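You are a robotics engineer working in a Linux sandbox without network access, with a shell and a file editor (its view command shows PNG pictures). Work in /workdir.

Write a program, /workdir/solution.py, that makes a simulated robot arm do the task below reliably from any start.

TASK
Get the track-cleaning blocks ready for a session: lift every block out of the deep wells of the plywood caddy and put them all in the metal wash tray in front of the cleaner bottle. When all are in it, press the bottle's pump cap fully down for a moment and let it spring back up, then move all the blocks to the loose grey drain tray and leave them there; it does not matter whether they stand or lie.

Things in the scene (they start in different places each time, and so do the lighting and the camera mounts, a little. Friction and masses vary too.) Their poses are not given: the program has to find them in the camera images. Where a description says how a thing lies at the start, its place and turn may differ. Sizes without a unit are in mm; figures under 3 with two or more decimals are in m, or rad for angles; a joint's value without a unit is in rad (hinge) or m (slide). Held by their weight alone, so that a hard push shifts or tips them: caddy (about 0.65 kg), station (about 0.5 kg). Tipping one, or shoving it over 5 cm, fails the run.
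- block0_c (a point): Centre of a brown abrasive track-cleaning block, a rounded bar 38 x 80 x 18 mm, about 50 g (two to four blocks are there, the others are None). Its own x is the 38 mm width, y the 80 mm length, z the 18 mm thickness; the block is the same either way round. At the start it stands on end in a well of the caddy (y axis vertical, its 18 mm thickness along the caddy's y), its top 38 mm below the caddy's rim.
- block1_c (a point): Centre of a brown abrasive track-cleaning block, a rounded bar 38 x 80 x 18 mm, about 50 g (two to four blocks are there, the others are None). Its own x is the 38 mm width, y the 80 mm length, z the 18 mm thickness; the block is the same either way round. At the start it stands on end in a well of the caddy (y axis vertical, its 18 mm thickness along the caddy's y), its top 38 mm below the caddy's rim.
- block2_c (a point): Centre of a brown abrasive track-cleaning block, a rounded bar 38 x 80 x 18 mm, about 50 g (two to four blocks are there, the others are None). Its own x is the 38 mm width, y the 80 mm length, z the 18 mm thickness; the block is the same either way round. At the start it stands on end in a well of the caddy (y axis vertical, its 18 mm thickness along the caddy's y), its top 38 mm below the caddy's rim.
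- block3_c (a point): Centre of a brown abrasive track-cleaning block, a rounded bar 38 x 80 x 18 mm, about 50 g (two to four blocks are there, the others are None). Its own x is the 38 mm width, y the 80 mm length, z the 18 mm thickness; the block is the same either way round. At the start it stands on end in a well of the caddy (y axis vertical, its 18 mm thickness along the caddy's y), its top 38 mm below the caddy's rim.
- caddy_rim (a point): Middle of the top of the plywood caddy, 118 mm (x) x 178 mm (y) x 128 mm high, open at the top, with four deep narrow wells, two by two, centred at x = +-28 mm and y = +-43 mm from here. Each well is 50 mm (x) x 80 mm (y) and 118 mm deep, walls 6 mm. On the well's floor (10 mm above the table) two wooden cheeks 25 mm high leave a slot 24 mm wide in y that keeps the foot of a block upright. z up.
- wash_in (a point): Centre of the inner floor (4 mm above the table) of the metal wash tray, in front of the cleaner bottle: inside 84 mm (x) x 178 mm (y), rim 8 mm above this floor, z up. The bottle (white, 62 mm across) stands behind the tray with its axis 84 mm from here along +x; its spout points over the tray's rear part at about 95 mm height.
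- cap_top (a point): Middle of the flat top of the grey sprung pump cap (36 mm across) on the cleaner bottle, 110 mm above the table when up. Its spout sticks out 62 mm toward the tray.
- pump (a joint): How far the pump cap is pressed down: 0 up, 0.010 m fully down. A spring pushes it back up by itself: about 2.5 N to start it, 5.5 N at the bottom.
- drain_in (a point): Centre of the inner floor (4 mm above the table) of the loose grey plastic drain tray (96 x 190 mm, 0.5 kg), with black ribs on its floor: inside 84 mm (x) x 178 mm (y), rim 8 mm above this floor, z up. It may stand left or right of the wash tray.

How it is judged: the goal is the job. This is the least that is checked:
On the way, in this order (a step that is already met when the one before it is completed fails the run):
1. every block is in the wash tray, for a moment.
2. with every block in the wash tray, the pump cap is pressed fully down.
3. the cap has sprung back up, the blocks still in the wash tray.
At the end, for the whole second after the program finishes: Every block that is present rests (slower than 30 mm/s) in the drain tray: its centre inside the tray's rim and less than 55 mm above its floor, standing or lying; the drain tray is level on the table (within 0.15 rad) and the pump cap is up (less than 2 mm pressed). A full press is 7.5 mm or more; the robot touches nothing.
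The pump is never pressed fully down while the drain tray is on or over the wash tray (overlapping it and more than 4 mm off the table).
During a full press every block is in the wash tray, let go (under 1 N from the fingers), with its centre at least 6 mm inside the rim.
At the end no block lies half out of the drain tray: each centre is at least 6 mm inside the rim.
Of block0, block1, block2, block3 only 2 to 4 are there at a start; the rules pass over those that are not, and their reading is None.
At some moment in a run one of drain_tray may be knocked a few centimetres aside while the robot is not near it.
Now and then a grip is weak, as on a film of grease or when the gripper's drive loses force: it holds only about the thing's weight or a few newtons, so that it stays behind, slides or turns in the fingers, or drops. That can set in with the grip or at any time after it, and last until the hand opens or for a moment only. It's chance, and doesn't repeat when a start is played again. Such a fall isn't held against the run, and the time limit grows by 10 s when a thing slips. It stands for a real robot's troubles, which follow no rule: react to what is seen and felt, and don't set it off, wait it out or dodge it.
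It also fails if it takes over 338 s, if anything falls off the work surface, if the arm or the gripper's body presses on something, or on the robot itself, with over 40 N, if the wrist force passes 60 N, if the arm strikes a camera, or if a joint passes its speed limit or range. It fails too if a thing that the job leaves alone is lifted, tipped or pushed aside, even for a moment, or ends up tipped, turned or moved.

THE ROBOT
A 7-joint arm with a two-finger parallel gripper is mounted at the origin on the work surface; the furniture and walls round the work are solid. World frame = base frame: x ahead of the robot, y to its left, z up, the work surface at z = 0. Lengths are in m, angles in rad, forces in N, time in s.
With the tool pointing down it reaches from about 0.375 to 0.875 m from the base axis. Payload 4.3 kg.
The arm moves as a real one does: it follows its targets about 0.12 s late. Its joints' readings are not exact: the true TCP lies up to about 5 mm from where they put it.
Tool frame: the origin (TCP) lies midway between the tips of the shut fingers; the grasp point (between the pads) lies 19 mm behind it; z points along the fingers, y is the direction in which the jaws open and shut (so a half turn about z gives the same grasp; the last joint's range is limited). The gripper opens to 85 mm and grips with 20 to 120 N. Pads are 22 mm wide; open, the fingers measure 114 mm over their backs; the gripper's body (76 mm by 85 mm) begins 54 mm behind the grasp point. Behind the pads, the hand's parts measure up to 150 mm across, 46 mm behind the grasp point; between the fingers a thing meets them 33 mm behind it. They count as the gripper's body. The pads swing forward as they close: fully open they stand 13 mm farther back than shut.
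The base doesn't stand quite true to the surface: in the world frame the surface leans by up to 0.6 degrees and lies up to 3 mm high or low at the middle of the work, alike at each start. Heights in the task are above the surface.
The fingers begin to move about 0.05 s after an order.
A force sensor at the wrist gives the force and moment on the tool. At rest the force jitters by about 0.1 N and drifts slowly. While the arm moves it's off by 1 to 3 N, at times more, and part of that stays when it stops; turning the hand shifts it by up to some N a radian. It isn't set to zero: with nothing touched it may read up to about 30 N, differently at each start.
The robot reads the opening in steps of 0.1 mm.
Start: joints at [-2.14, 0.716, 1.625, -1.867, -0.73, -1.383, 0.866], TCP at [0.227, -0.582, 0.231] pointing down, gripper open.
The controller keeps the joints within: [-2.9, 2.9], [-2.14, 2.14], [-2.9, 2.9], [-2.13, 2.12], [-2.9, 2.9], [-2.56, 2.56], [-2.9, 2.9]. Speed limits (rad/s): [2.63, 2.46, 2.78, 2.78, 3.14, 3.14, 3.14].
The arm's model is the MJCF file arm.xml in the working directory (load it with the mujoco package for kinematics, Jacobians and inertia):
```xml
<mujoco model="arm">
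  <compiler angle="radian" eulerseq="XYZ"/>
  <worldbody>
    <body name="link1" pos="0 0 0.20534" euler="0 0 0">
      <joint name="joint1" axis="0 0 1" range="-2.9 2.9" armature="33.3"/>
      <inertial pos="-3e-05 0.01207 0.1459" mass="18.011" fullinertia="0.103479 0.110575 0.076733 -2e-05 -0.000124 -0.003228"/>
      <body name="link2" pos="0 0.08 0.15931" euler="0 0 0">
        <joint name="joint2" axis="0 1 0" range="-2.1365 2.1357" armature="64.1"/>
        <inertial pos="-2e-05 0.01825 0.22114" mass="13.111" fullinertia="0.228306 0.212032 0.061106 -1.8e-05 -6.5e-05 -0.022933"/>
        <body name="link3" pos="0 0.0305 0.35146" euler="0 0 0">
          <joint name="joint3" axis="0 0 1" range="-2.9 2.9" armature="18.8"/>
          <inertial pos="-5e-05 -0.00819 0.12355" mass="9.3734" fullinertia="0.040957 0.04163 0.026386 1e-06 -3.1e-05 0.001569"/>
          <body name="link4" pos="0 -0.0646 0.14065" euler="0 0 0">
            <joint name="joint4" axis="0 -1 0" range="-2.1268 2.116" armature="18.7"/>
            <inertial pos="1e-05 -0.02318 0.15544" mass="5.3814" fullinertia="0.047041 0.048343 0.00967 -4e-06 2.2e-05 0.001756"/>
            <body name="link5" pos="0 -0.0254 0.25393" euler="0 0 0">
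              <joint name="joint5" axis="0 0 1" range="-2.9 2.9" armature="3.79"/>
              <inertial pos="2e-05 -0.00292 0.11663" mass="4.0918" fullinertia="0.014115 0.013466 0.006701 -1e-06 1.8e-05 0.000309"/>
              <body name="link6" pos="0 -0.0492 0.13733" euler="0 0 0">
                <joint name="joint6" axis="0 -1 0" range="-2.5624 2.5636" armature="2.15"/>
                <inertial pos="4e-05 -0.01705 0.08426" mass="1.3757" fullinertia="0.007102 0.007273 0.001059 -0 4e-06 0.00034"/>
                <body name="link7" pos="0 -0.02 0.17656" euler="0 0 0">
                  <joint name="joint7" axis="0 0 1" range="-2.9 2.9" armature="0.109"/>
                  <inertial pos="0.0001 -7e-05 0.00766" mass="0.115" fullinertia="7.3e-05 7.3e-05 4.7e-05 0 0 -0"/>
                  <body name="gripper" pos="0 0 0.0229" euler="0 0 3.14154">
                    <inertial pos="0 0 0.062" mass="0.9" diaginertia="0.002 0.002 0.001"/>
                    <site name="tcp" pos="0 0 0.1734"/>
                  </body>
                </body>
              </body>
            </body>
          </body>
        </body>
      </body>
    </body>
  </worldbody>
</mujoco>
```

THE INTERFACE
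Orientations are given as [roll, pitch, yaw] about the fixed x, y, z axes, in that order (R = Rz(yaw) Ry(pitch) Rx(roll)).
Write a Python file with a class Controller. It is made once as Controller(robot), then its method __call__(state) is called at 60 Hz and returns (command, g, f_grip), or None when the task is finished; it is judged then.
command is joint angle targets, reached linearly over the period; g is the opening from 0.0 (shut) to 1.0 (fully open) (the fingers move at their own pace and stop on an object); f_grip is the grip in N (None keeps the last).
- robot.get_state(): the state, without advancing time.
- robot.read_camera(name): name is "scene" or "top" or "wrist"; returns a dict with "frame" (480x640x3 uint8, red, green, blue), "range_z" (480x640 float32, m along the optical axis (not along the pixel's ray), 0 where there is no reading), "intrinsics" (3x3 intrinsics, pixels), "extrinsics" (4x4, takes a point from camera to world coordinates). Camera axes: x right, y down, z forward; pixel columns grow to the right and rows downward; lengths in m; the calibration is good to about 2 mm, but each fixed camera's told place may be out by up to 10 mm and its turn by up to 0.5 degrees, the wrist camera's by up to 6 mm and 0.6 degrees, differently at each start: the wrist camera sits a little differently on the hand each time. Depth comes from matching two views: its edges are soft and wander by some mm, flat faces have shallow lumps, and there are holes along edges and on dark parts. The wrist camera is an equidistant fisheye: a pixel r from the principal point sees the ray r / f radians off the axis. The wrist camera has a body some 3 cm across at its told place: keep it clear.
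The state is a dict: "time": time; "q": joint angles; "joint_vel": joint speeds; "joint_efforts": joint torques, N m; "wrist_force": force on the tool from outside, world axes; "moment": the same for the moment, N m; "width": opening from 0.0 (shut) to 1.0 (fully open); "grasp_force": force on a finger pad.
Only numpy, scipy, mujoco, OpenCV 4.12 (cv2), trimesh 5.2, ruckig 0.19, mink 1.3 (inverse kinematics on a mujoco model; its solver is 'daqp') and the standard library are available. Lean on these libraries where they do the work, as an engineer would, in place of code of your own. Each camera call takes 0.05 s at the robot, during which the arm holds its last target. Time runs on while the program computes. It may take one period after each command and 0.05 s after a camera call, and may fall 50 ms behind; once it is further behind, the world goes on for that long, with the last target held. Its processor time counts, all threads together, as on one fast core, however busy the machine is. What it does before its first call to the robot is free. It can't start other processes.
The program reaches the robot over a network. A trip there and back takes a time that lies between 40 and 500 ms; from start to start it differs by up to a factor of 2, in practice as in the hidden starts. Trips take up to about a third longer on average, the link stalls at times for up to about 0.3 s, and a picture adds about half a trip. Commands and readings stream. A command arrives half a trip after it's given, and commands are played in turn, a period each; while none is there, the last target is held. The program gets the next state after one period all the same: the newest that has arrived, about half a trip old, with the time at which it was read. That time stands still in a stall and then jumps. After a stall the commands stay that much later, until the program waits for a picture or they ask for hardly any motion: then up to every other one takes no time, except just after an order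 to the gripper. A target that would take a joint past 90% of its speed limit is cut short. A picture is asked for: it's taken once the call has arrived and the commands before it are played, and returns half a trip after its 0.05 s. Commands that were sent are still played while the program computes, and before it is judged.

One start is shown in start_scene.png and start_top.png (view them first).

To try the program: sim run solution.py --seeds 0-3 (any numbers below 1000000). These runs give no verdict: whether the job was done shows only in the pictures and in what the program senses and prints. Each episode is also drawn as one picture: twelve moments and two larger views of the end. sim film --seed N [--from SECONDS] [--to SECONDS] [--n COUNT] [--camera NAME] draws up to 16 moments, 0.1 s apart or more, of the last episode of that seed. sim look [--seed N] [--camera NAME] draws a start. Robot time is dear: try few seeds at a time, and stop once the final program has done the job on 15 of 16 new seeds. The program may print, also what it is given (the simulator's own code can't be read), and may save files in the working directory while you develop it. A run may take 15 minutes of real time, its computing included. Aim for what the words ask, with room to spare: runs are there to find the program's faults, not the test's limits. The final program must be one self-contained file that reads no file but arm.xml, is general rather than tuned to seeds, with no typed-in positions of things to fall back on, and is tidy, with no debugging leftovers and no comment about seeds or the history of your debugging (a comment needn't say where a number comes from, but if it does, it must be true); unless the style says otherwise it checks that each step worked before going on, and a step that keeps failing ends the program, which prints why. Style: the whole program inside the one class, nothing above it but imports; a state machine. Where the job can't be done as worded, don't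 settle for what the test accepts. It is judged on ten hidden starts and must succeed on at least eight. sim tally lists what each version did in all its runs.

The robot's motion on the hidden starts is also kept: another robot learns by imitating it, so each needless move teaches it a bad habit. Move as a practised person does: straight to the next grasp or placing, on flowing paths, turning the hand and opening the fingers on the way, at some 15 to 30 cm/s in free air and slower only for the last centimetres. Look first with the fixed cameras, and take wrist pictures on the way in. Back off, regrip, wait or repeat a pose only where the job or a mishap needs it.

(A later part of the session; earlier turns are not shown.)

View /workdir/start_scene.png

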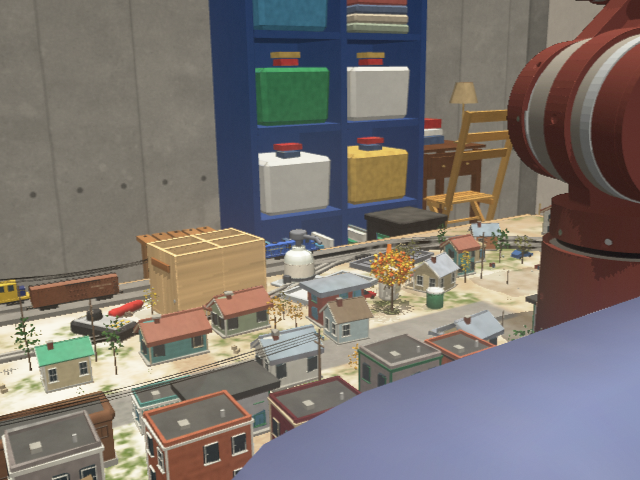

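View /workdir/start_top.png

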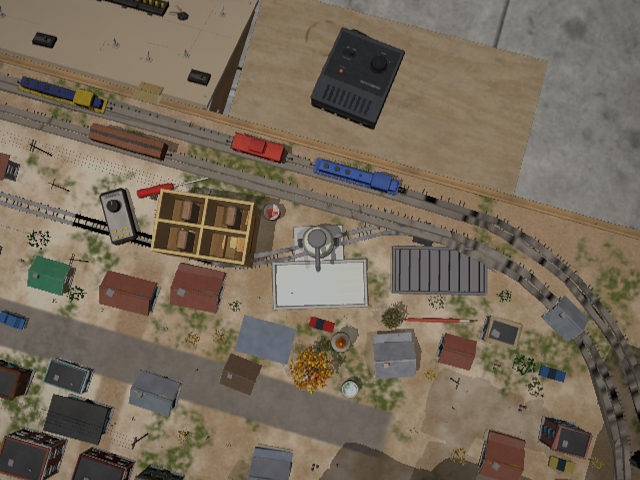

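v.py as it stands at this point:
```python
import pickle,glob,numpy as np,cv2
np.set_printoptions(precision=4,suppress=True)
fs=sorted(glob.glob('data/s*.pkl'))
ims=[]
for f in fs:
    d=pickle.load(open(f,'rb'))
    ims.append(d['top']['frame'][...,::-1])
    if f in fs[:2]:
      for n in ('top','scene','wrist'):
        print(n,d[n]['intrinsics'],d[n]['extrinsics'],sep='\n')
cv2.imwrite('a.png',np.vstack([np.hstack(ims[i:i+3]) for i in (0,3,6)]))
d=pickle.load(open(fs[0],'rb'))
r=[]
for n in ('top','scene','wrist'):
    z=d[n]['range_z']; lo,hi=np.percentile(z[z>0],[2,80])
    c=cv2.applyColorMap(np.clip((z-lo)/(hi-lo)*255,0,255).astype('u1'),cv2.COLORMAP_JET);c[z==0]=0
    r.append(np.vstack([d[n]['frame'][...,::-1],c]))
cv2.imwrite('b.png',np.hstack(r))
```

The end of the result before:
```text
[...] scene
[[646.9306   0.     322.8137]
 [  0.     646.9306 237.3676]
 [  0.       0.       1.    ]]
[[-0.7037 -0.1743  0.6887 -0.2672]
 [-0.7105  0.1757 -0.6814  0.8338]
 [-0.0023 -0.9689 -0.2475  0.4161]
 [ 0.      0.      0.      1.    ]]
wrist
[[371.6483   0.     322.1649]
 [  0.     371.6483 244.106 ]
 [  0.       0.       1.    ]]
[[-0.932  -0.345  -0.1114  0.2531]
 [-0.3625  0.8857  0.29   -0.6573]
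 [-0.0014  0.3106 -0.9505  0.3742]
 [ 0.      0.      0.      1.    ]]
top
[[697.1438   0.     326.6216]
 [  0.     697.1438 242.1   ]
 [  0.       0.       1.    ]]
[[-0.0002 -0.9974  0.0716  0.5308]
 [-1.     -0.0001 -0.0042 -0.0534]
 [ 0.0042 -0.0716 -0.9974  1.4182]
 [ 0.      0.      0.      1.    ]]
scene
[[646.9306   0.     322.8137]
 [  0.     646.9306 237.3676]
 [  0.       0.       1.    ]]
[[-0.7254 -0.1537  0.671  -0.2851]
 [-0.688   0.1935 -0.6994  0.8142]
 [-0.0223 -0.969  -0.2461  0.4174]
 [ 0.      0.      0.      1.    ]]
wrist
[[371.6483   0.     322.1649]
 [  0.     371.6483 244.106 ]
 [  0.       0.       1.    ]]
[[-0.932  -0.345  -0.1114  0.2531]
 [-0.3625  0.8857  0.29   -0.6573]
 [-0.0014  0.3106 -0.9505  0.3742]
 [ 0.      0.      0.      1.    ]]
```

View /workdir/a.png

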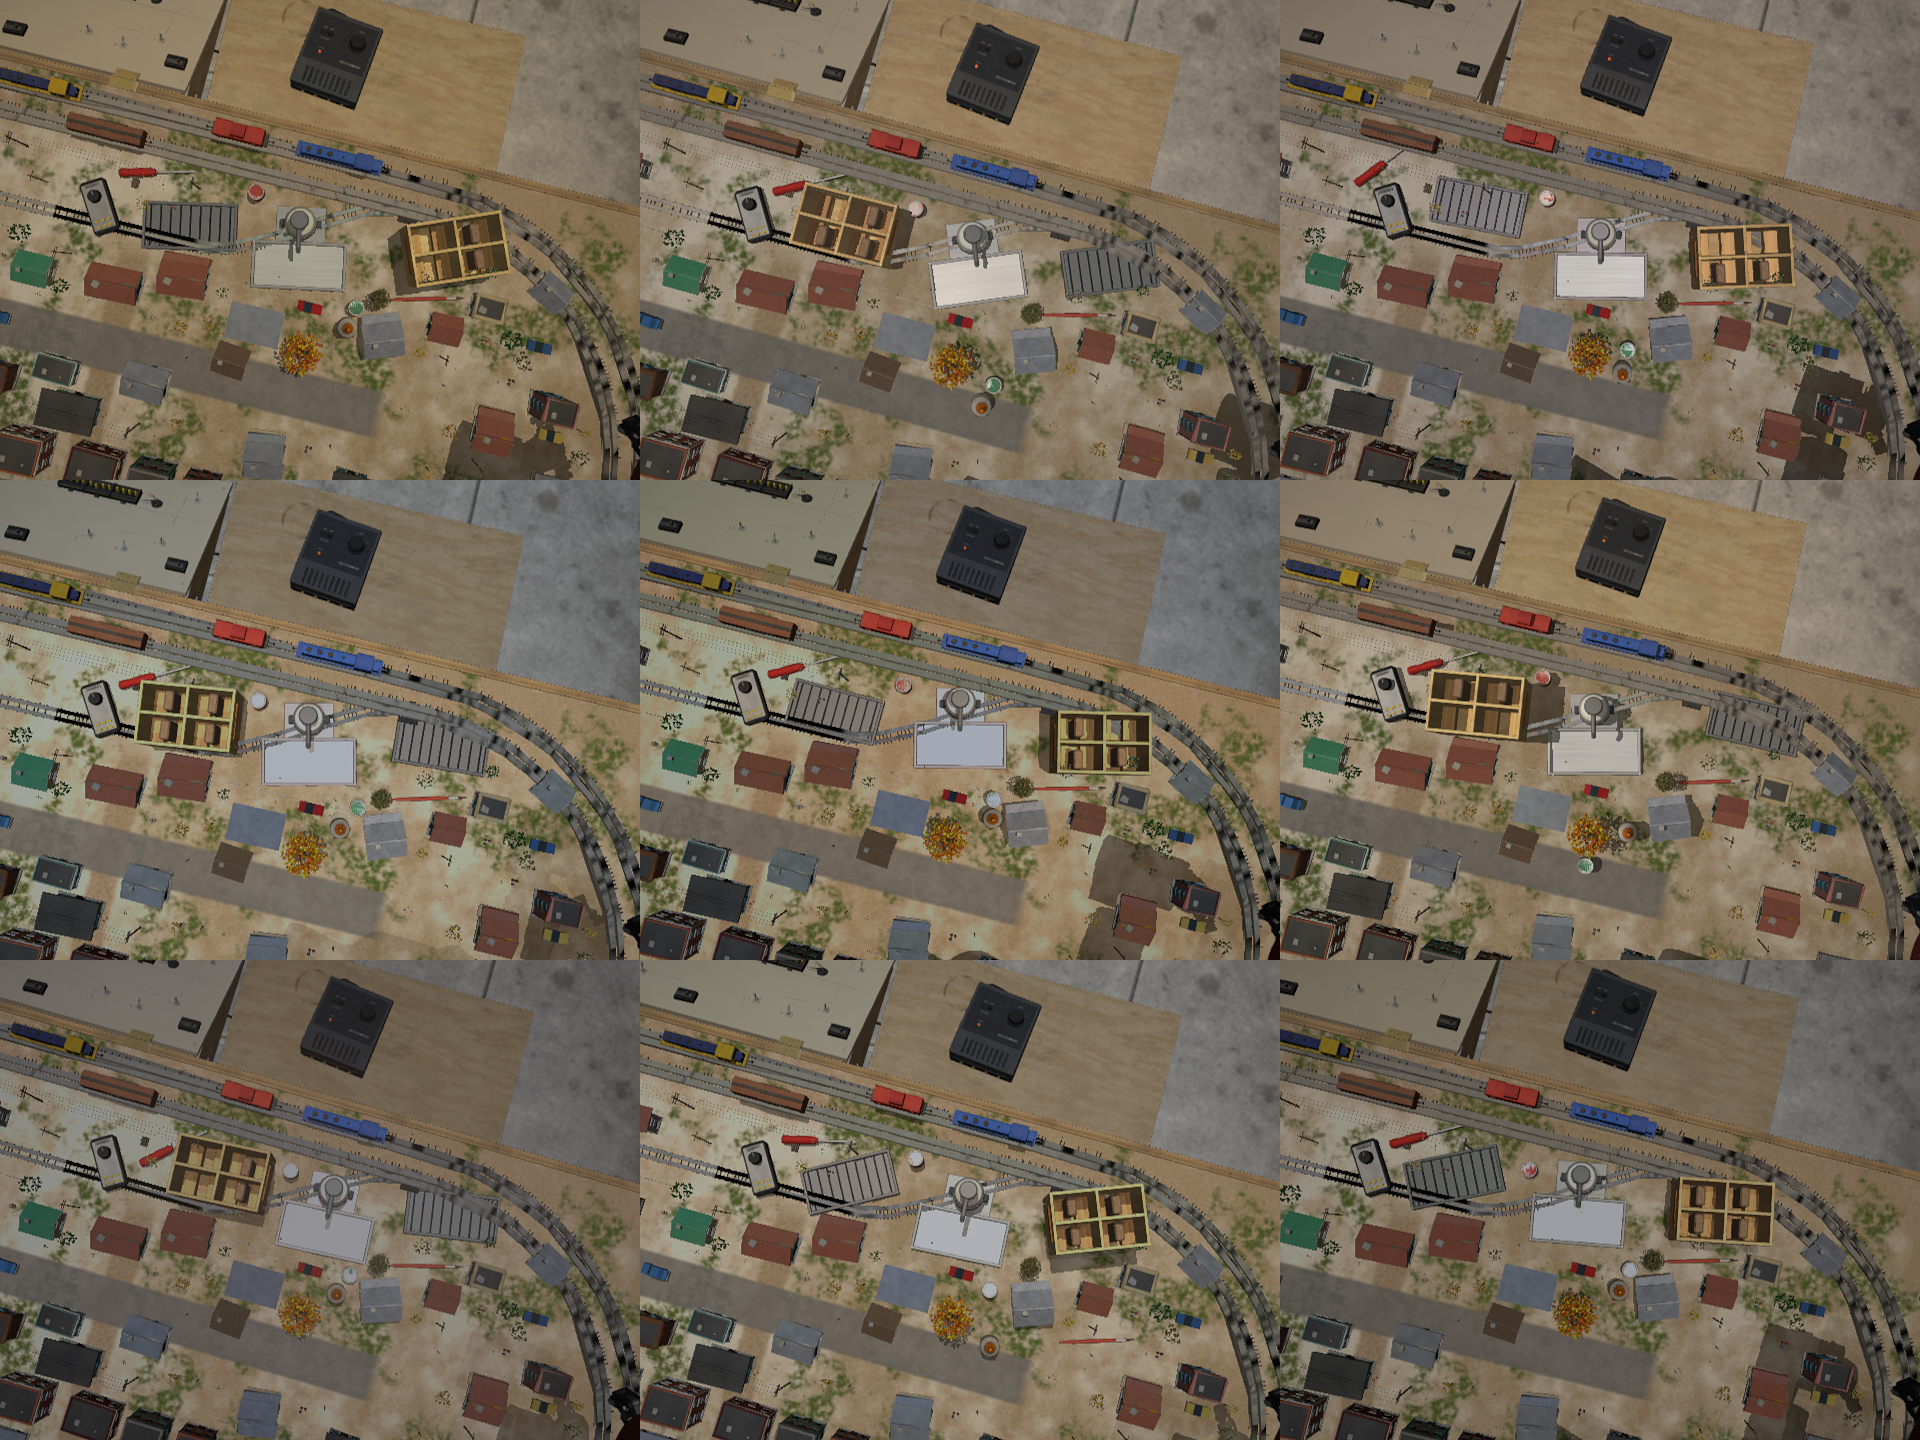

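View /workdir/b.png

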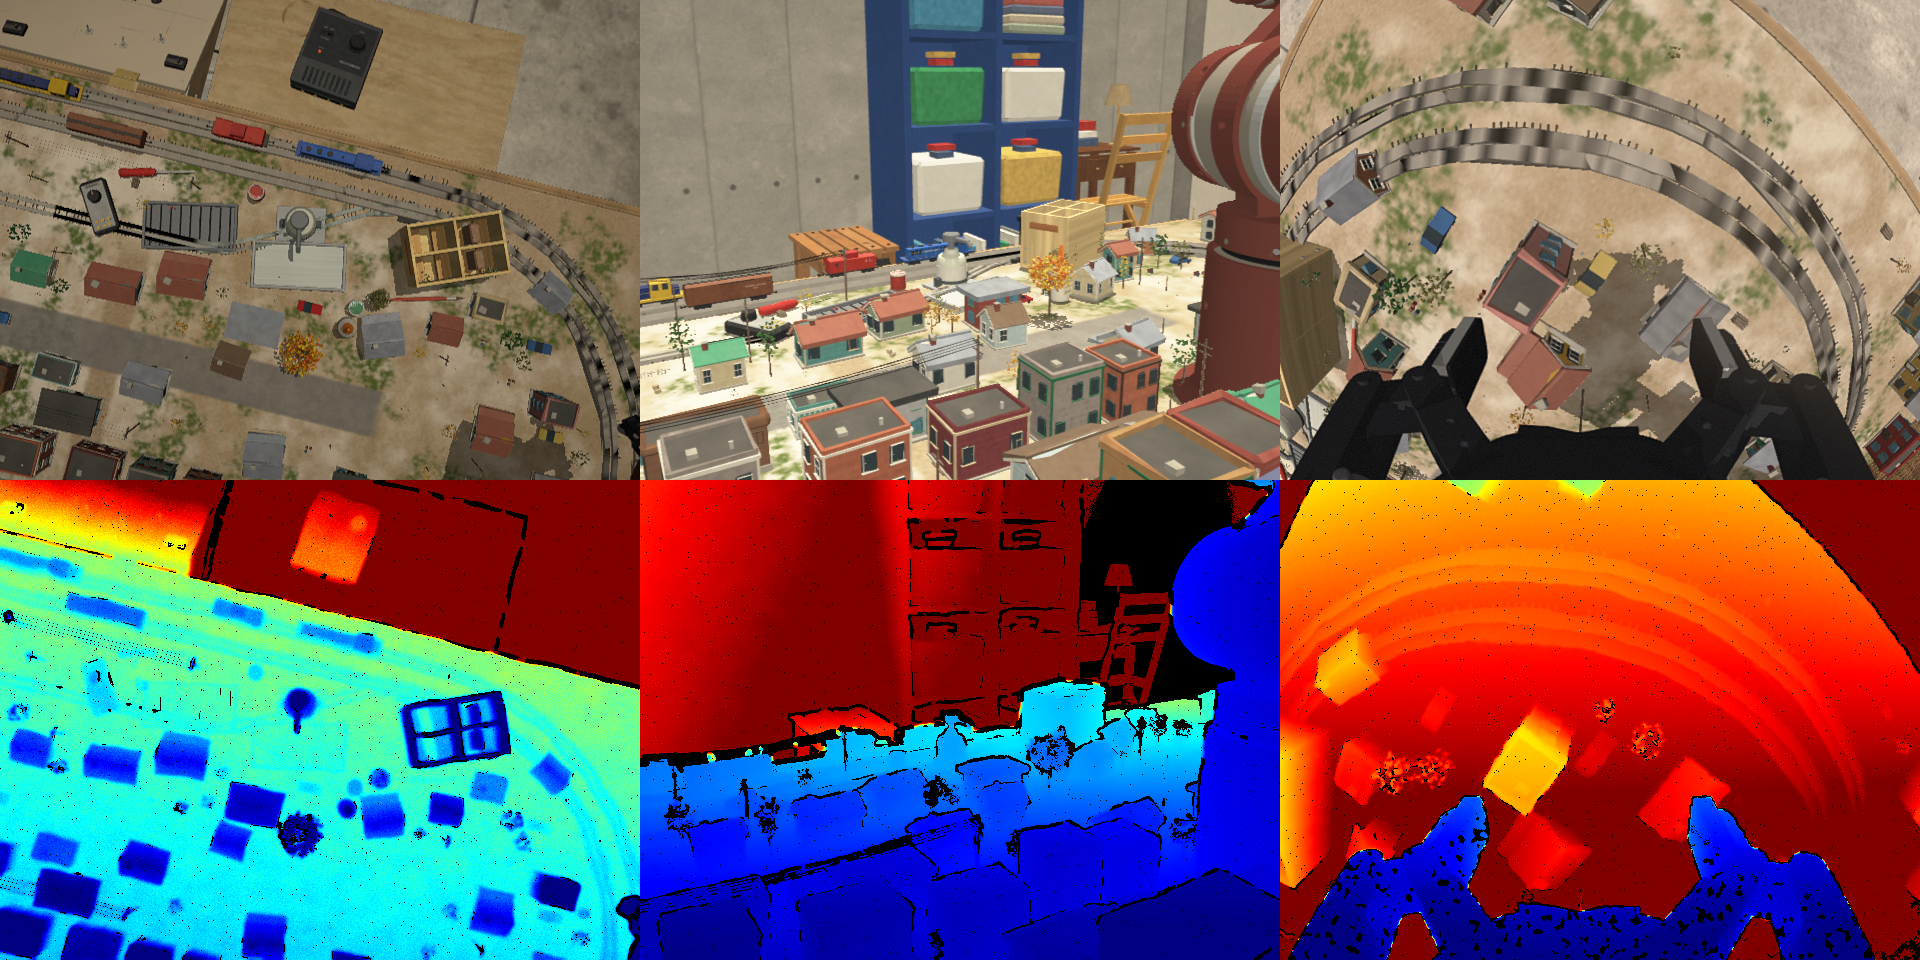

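```bash
cd /workdir; cat > u.py <<'E'
import pickle,glob,numpy as np,cv2
np.set_printoptions(precision=4,suppress=True,linewidth=150)
def cloud(c,fish=False):
    K=c['intrinsics'];z=c['range_z'];v,u=np.mgrid[:480,:640]
    x=(u-K[0,2])/K[0,0];y=(v-K[1,2])/K[1,1]
    if fish:
        r=np.hypot(x,y)+1e-9;s=np.tan(np.minimum(r,1.5))/r;x=x*s;y=y*s
    P=np.stack([x*z,y*z,z],-1);T=c['extrinsics']
    return P@T[:3,:3].T+T[:3,3]
def jet(z,lo,hi): return cv2.applyColorMap(np.clip((z-lo)/(hi-lo)*255,0,255).astype('u1'),cv2.COLORMAP_TURBO)
E
cat > v.py <<'E'
from u import *
fs=sorted(glob.glob('data/s*.pkl'))
rows=[]
for f in fs[:4]:
    c=pickle.load(open(f,'rb'))['top'];P=cloud(c)
    sl=np.s_[165:325,110:540]
    a=cv2.resize(c['frame'][sl][...,::-1],None,fx=2.3,fy=2.3,interpolation=cv2.INTER_CUBIC)
    b=cv2.resize(jet(P[...,2],-.01,.03)[sl],None,fx=2.3,fy=2.3,interpolation=0)
    rows.append(np.hstack([a,b]))
    print(P[165,110],P[325,540],P[270,310])
cv2.imwrite('a.png',np.vstack(rows))
rows=[]
for f in fs[:4]:
    c=pickle.load(open(f,'rb'))['top'];P=cloud(c)
    rows.append(cv2.resize(jet(P[...,2],0,.15)[100:420],None,fx=1.5,fy=1.5,interpolation=0))
cv2.imwrite('b.png',np.vstack([np.hstack(rows[:2]),np.hstack(rows[2:])]))
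E
python v.py
```

View /workdir/a.png

View /workdir/b.png

```text
[0.7568 0.3632 0.0061] [ 0.4171 -0.4993  0.0006] [ 0.5367 -0.0377  0.0084]
[0.7904 0.3838 0.0052] [ 0.4649 -0.4889  0.0081] [ 0.5752 -0.0259  0.0186]
[0.7741 0.3696 0.0083] [ 0.4344 -0.5091  0.0091] [ 0.5523 -0.0411  0.0093]
[0.8024 0.3499 0.0135] [ 0.4508 -0.5031  0.0002] [ 0.5773 -0.0452  0.0029]
```

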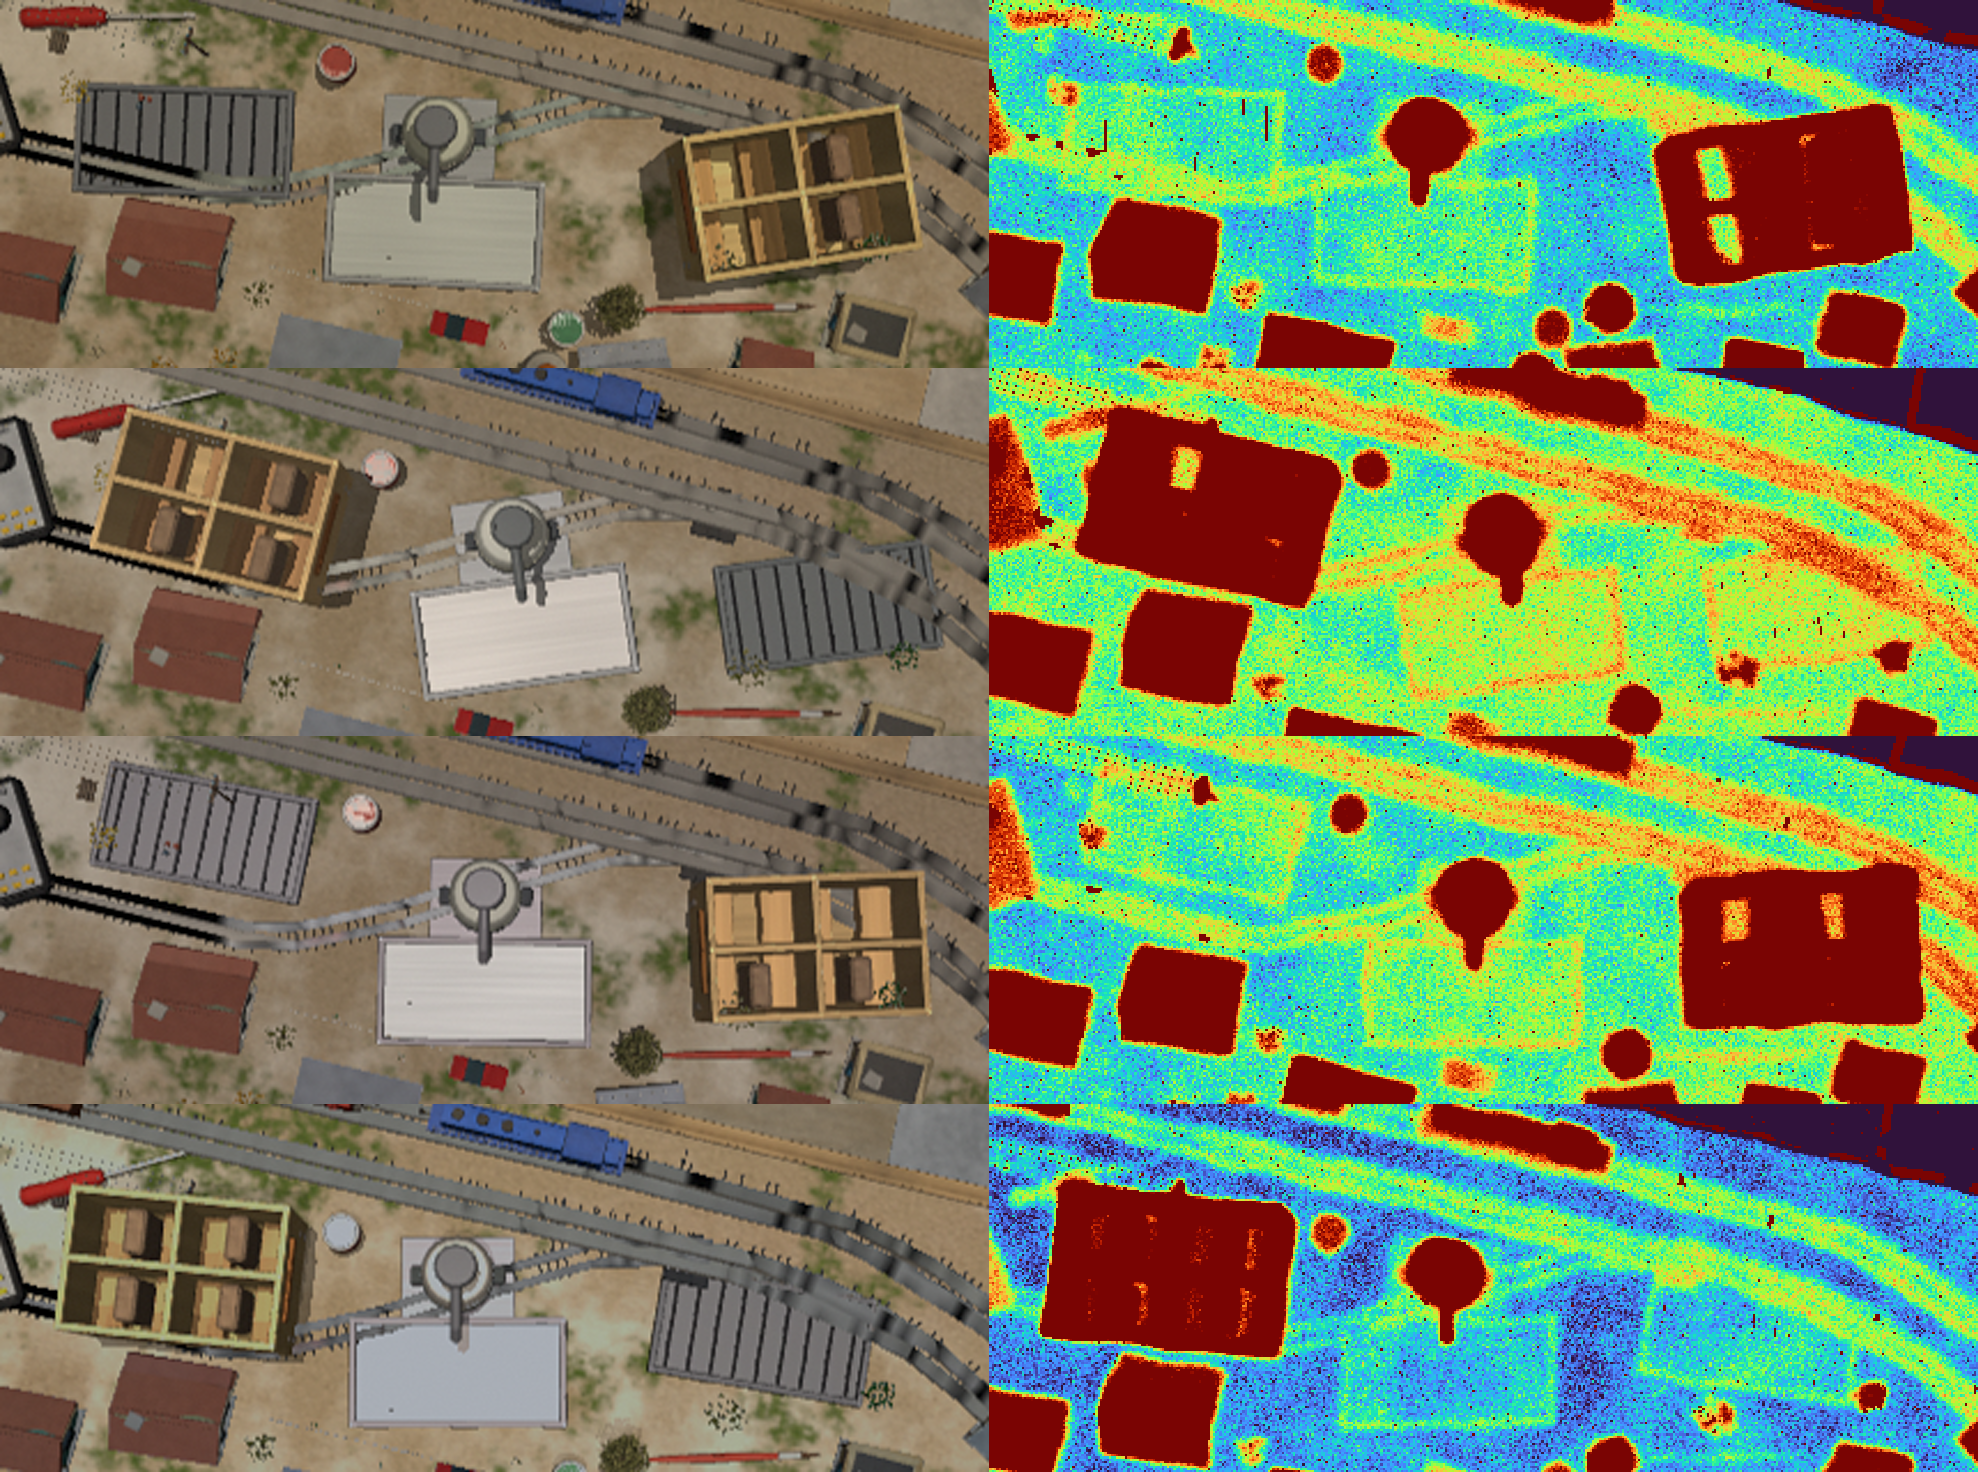

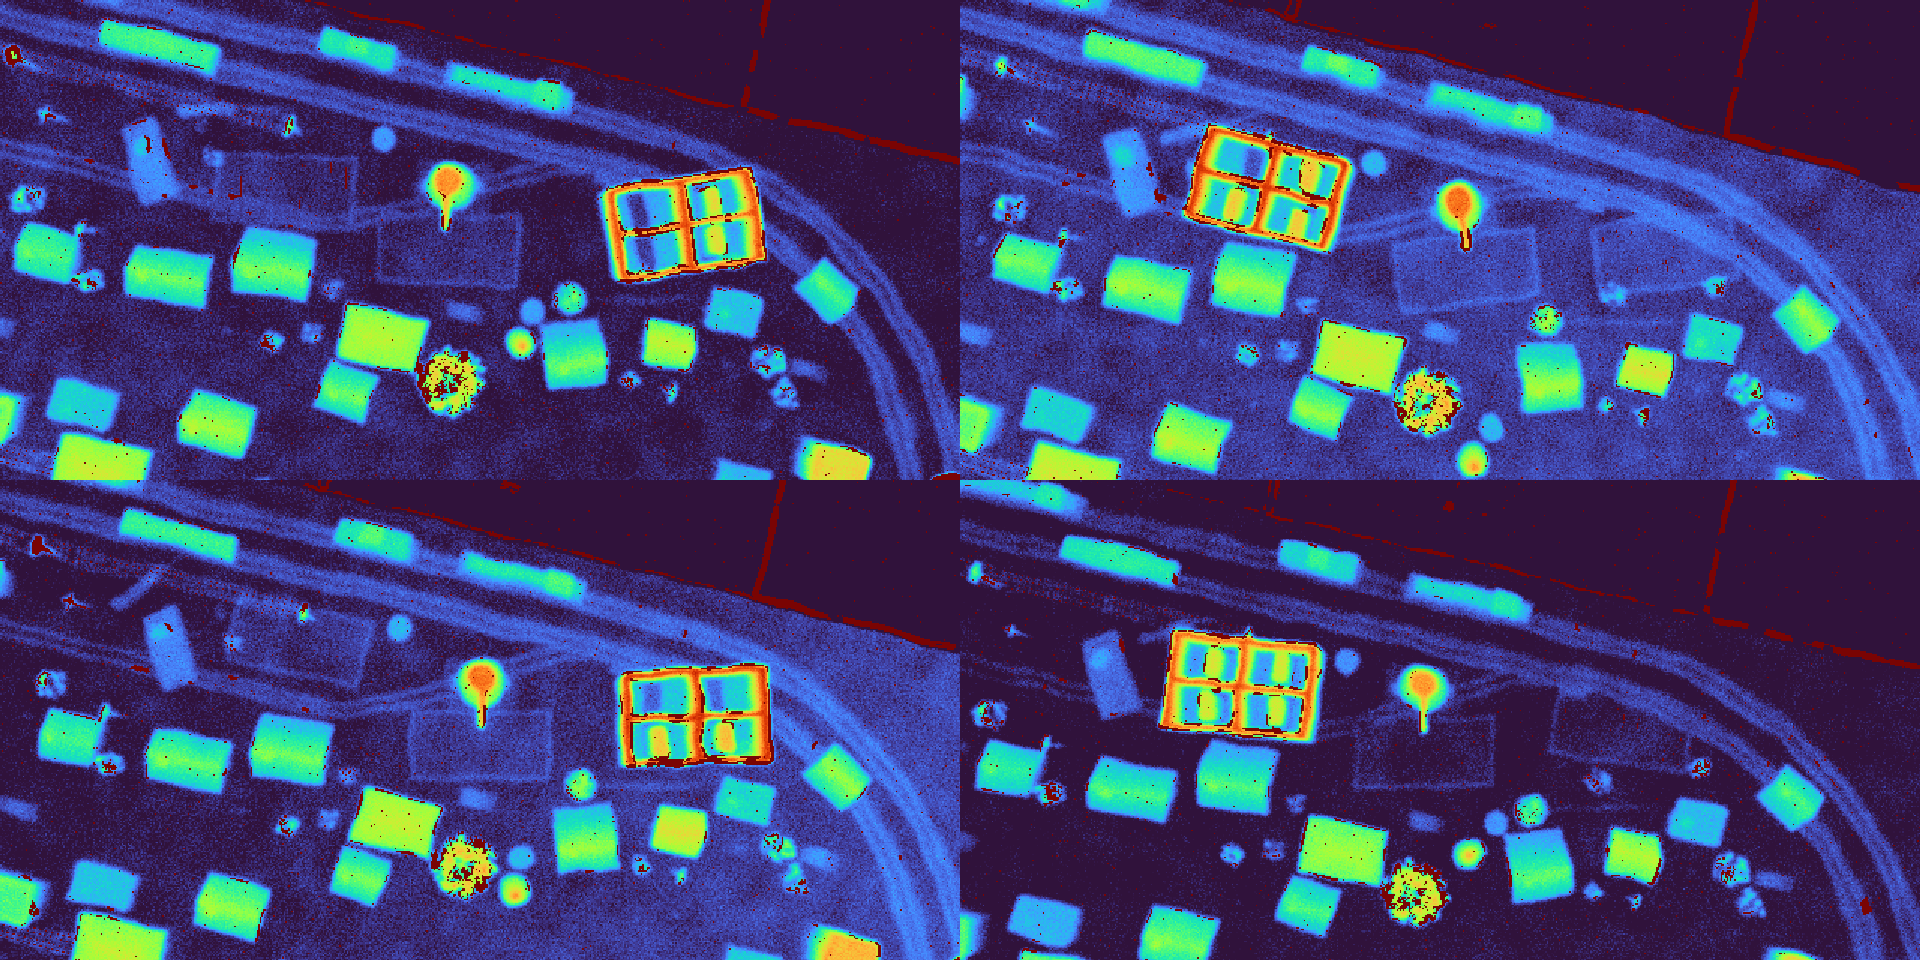

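```bash
cd /workdir; cat > ex1.py <<'E'
import numpy as np, pickle, mujoco, cv2
from scipy.spatial.transform import Rotation as Rot
class Controller:
    def __init__(s, robot):
        s.m=mujoco.MjModel.from_xml_path('arm.xml'); s.d=mujoco.MjData(s.m)
        s.r=robot; s.st=robot.get_state(); s.q=s.st['q'].copy(); s.g=1.; s.f=20.
        s.p,R=s.fk(s.q); print(R); s.yaw=np.arctan2(R[1,0],R[0,0]); s.pics=[]; s.log=[]
        s.gen=s.run()
    def fk(s,q):
        s.d.qpos[:]=q; mujoco.mj_kinematics(s.m,s.d); mujoco.mj_comPos(s.m,s.d)
        return s.d.site_xpos[0].copy(), s.d.site_xmat[0].reshape(3,3).copy()
    def ik(s,p,yaw):
        Rt=Rot.from_euler('xyz',[np.pi,0,yaw]).as_matrix()
        for i in range(3):
            pp,R=s.fk(s.q); J=np.zeros((6,7)); mujoco.mj_jacSite(s.m,s.d,J[:3],J[3:],0)
            e=np.r_[p-pp,Rot.from_matrix(Rt@R.T).as_rotvec()]
            s.q=s.q+J.T@np.linalg.solve(J@J.T+1e-6*np.eye(6),e)
    def move(s,p,yaw,T):
        p0,y0=s.p.copy(),s.yaw;n=int(T*60)
        for i in range(1,n+1):
            t=i/n;a=t**3*(10-15*t+6*t*t)
            s.p=p0+a*(np.array(p)-p0);s.yaw=y0+a*(yaw-y0);s.ik(s.p,s.yaw);yield
    def wait(s,T):
        for i in range(int(T*60)): yield
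    def pic(s,n,tag):
        c=s.r.read_camera(n);c['tag']=tag;c['name']=n;c['state']=s.r.get_state();c['tcp']=s.fk(s.q);s.pics.append(c);return c
    def run(s):
        c=s.pic('top','start');s.pic('wrist','start')
        K=c['intrinsics'];z=c['range_z'];v,u=np.mgrid[:480,:640];T=c['extrinsics']
        P=np.stack([(u-K[0,2])/K[0,0]*z,(v-K[1,2])/K[1,1]*z,z],-1)@T[:3,:3].T+T[:3,3]
        m=((P[...,2]>.1)&(P[...,2]<.16)&(z>0)&(P[...,0]>.5)&(abs(P[...,1])<.5)).astype('u1')
        n,l,stt,_=cv2.connectedComponentsWithStats(m);k=1+np.argmax(stt[1:,4])
        (x,y),(a,b),an=cv2.minAreaRect(P[l==k][:,:2].astype('f4'));an=np.radians(an)
        an=(an+np.pi/4)%(np.pi/2)-np.pi/4
        print(x,y,a,b,an,s.yaw)
        y0=an+np.pi*np.round((s.yaw+1.2-an)/np.pi)
        yield from s.move([x,y,.19],y0,3.5)
        s.pic('wrist','caddy_now')
        yield from s.wait(.5)
        s.pic('wrist','caddy1');s.pic('top','caddy');print(s.q)
        for g in (.6,.35,.21,0):
            s.g=g;yield from s.wait(1);s.pic('wrist','g%.2f'%g);s.pic('scene','g%.2f'%g);print(g,s.st['width'])
        s.g=.35
        yield from s.move([x,y,.15],y0,.7);yield from s.wait(.3);s.pic('wrist','low')
        yield from s.move([x,y,.19],y0,.7)
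        yield from s.move([.56,-.04,.17],y0-an,1.8);yield from s.wait(.3);s.pic('wrist','wash');s.pic('top','wash');print(s.q)
        yield from s.move([.62,-.04-(y+.04),.15],y0-an,1.8);yield from s.wait(.3);s.pic('wrist','drain');s.pic('top','drain');print(s.q)
        # side view of the fingers near the scene camera
        yield from s.move([.5,.3,.3],y0,2.)
        yield from s.move([.0,.56,.30],y0+2.3-an,3.);yield from s.wait(.3);print(s.q)
        for g in (1,.35,.21):
            s.g=g;yield from s.wait(1);s.pic('scene','side%.2f'%g)
        pickle.dump((s.pics,s.log),open('data/ex1_%d.pkl'%(int(c['frame'].sum())%1000),'wb'))
    def __call__(s,st):
        s.st=st
        try: next(s.gen)
        except StopIteration: return None
        s.log.append((st['time'],*s.p,*s.fk(st['q'])[0],*st['wrist_force'],st['width'],s.g))
        return s.q.copy(),s.g,s.f
E
sim run ex1.py --seeds 3; ls data pics
```

```text
seed 3: ran (27.45 s, 0.05 s of it while the program computed)
  peaks (forces smoothed over 0.04 s; joint_speed as a share of its limit): {'wrist_N': 0.86, 'joint_speed': 0.3}
  printed:
    [[ 3.63286773e-01 -9.31677369e-01  1.59300545e-05]
     [-9.31677072e-01 -3.63286644e-01  8.04476853e-04]
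     [-7.43725702e-04 -3.07097467e-04 -9.99999676e-01]]
    0.573711097240448 -0.3361552059650421 0.12035983055830002 0.1872880756855011 0.021536573858334296 -1.19900293924252
    [-1.41693608  0.93449312  1.67385751 -1.80392055 -0.92950282 -1.51399556
      0.38060099]
    0.6 0.5995901639344262
    0.35 0.35040983606557374
    0.21 0.21024590163934428
    0 0.0
    [-1.12049911  0.79287268  1.75624499 -2.13782941 -0.8130098  -1.30138461
      0.98575942]
    [-0.44665454  0.92229891  1.53473525 -1.81186833 -0.94166364 -1.39783322
      1.29674201]
    [ 0.42260096  0.78509562  2.07357605 -1.96787922 -0.66864458 -1.61138799
      0.32224873]
seed 3 drawn, picture: /workdir/pics/film_11_3.png
1 run
data:
ex1_969.pkl
s0_630.pkl
s1_815.pkl
s2_969.pkl
s3_605.pkl
s4_784.pkl
s5_366.pkl
s6_84.pkl
s7_98.pkl
s8_390.pkl
s9_452.pkl

pics:
film_11_3.png
```

```bash
cd /workdir; cat > v.py <<'E'
from u import *
pics,log=pickle.load(open('data/ex1_969.pkl','rb'))
print([(i,c['name'],c['tag']) for i,c in enumerate(pics)])
W=[c for c in pics if c['name']=='wrist']
ims=[c['frame'][...,::-1] for c in W][1:]
cv2.imwrite('a.png',np.vstack([np.hstack(ims[i:i+3]) for i in (0,3,6)]))
ims=[c['frame'][...,::-1] for c in pics if c['name']=='top'][1:]+[c['frame'][...,::-1] for c in pics if c['tag'].startswith('side')]
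cv2.imwrite('b.png',np.vstack([np.hstack(ims[i:i+3]) for i in (0,3)]))
for c in W[:3]:
    p,R=c['tcp'];T=c['extrinsics'];print(R.T@(T[:3,3]-p),R.T@T[:3,:3])
E
python v.py
```

View /workdir/a.png

View /workdir/b.png

```text
[(0, 'top', 'start'), (1, 'wrist', 'start'), (2, 'wrist', 'caddy_now'), (3, 'wrist', 'caddy1'), (4, 'top', 'caddy'), (5, 'wrist', 'g0.60'), (6, 'scene', 'g0.60'), (7, 'wrist', 'g0.35'), (8, 'scene', 'g0.35'), (9, 'wrist', 'g0.21'), (10, 'scene', 'g0.21'), (11, 'wrist', 'g0.00'), (12, 'scene', 'g0.00'), (13, 'wrist', 'low'), (14, 'wrist', 'wash'), (15, 'top', 'wash'), (16, 'wrist', 'drain'), (17, 'top', 'drain'), (18, 'scene', 'side1.00'), (19, 'scene', 'side0.35'), (20, 'scene', 'side0.21')]
[ 0.0794  0.0029 -0.1433] [[-0.0008 -0.9508 -0.3099]
 [ 1.     -0.0005 -0.0013]
 [ 0.0011 -0.3099  0.9508]]
[ 0.079   0.0034 -0.1434] [[-0.002  -0.9508 -0.3098]
 [ 1.     -0.0016 -0.0015]
 [ 0.0009 -0.3098  0.9508]]
[ 0.0794  0.0027 -0.1431] [[-0.0003 -0.9507 -0.3101]
 [ 1.      0.     -0.0012]
 [ 0.0012 -0.3101  0.9507]]
```

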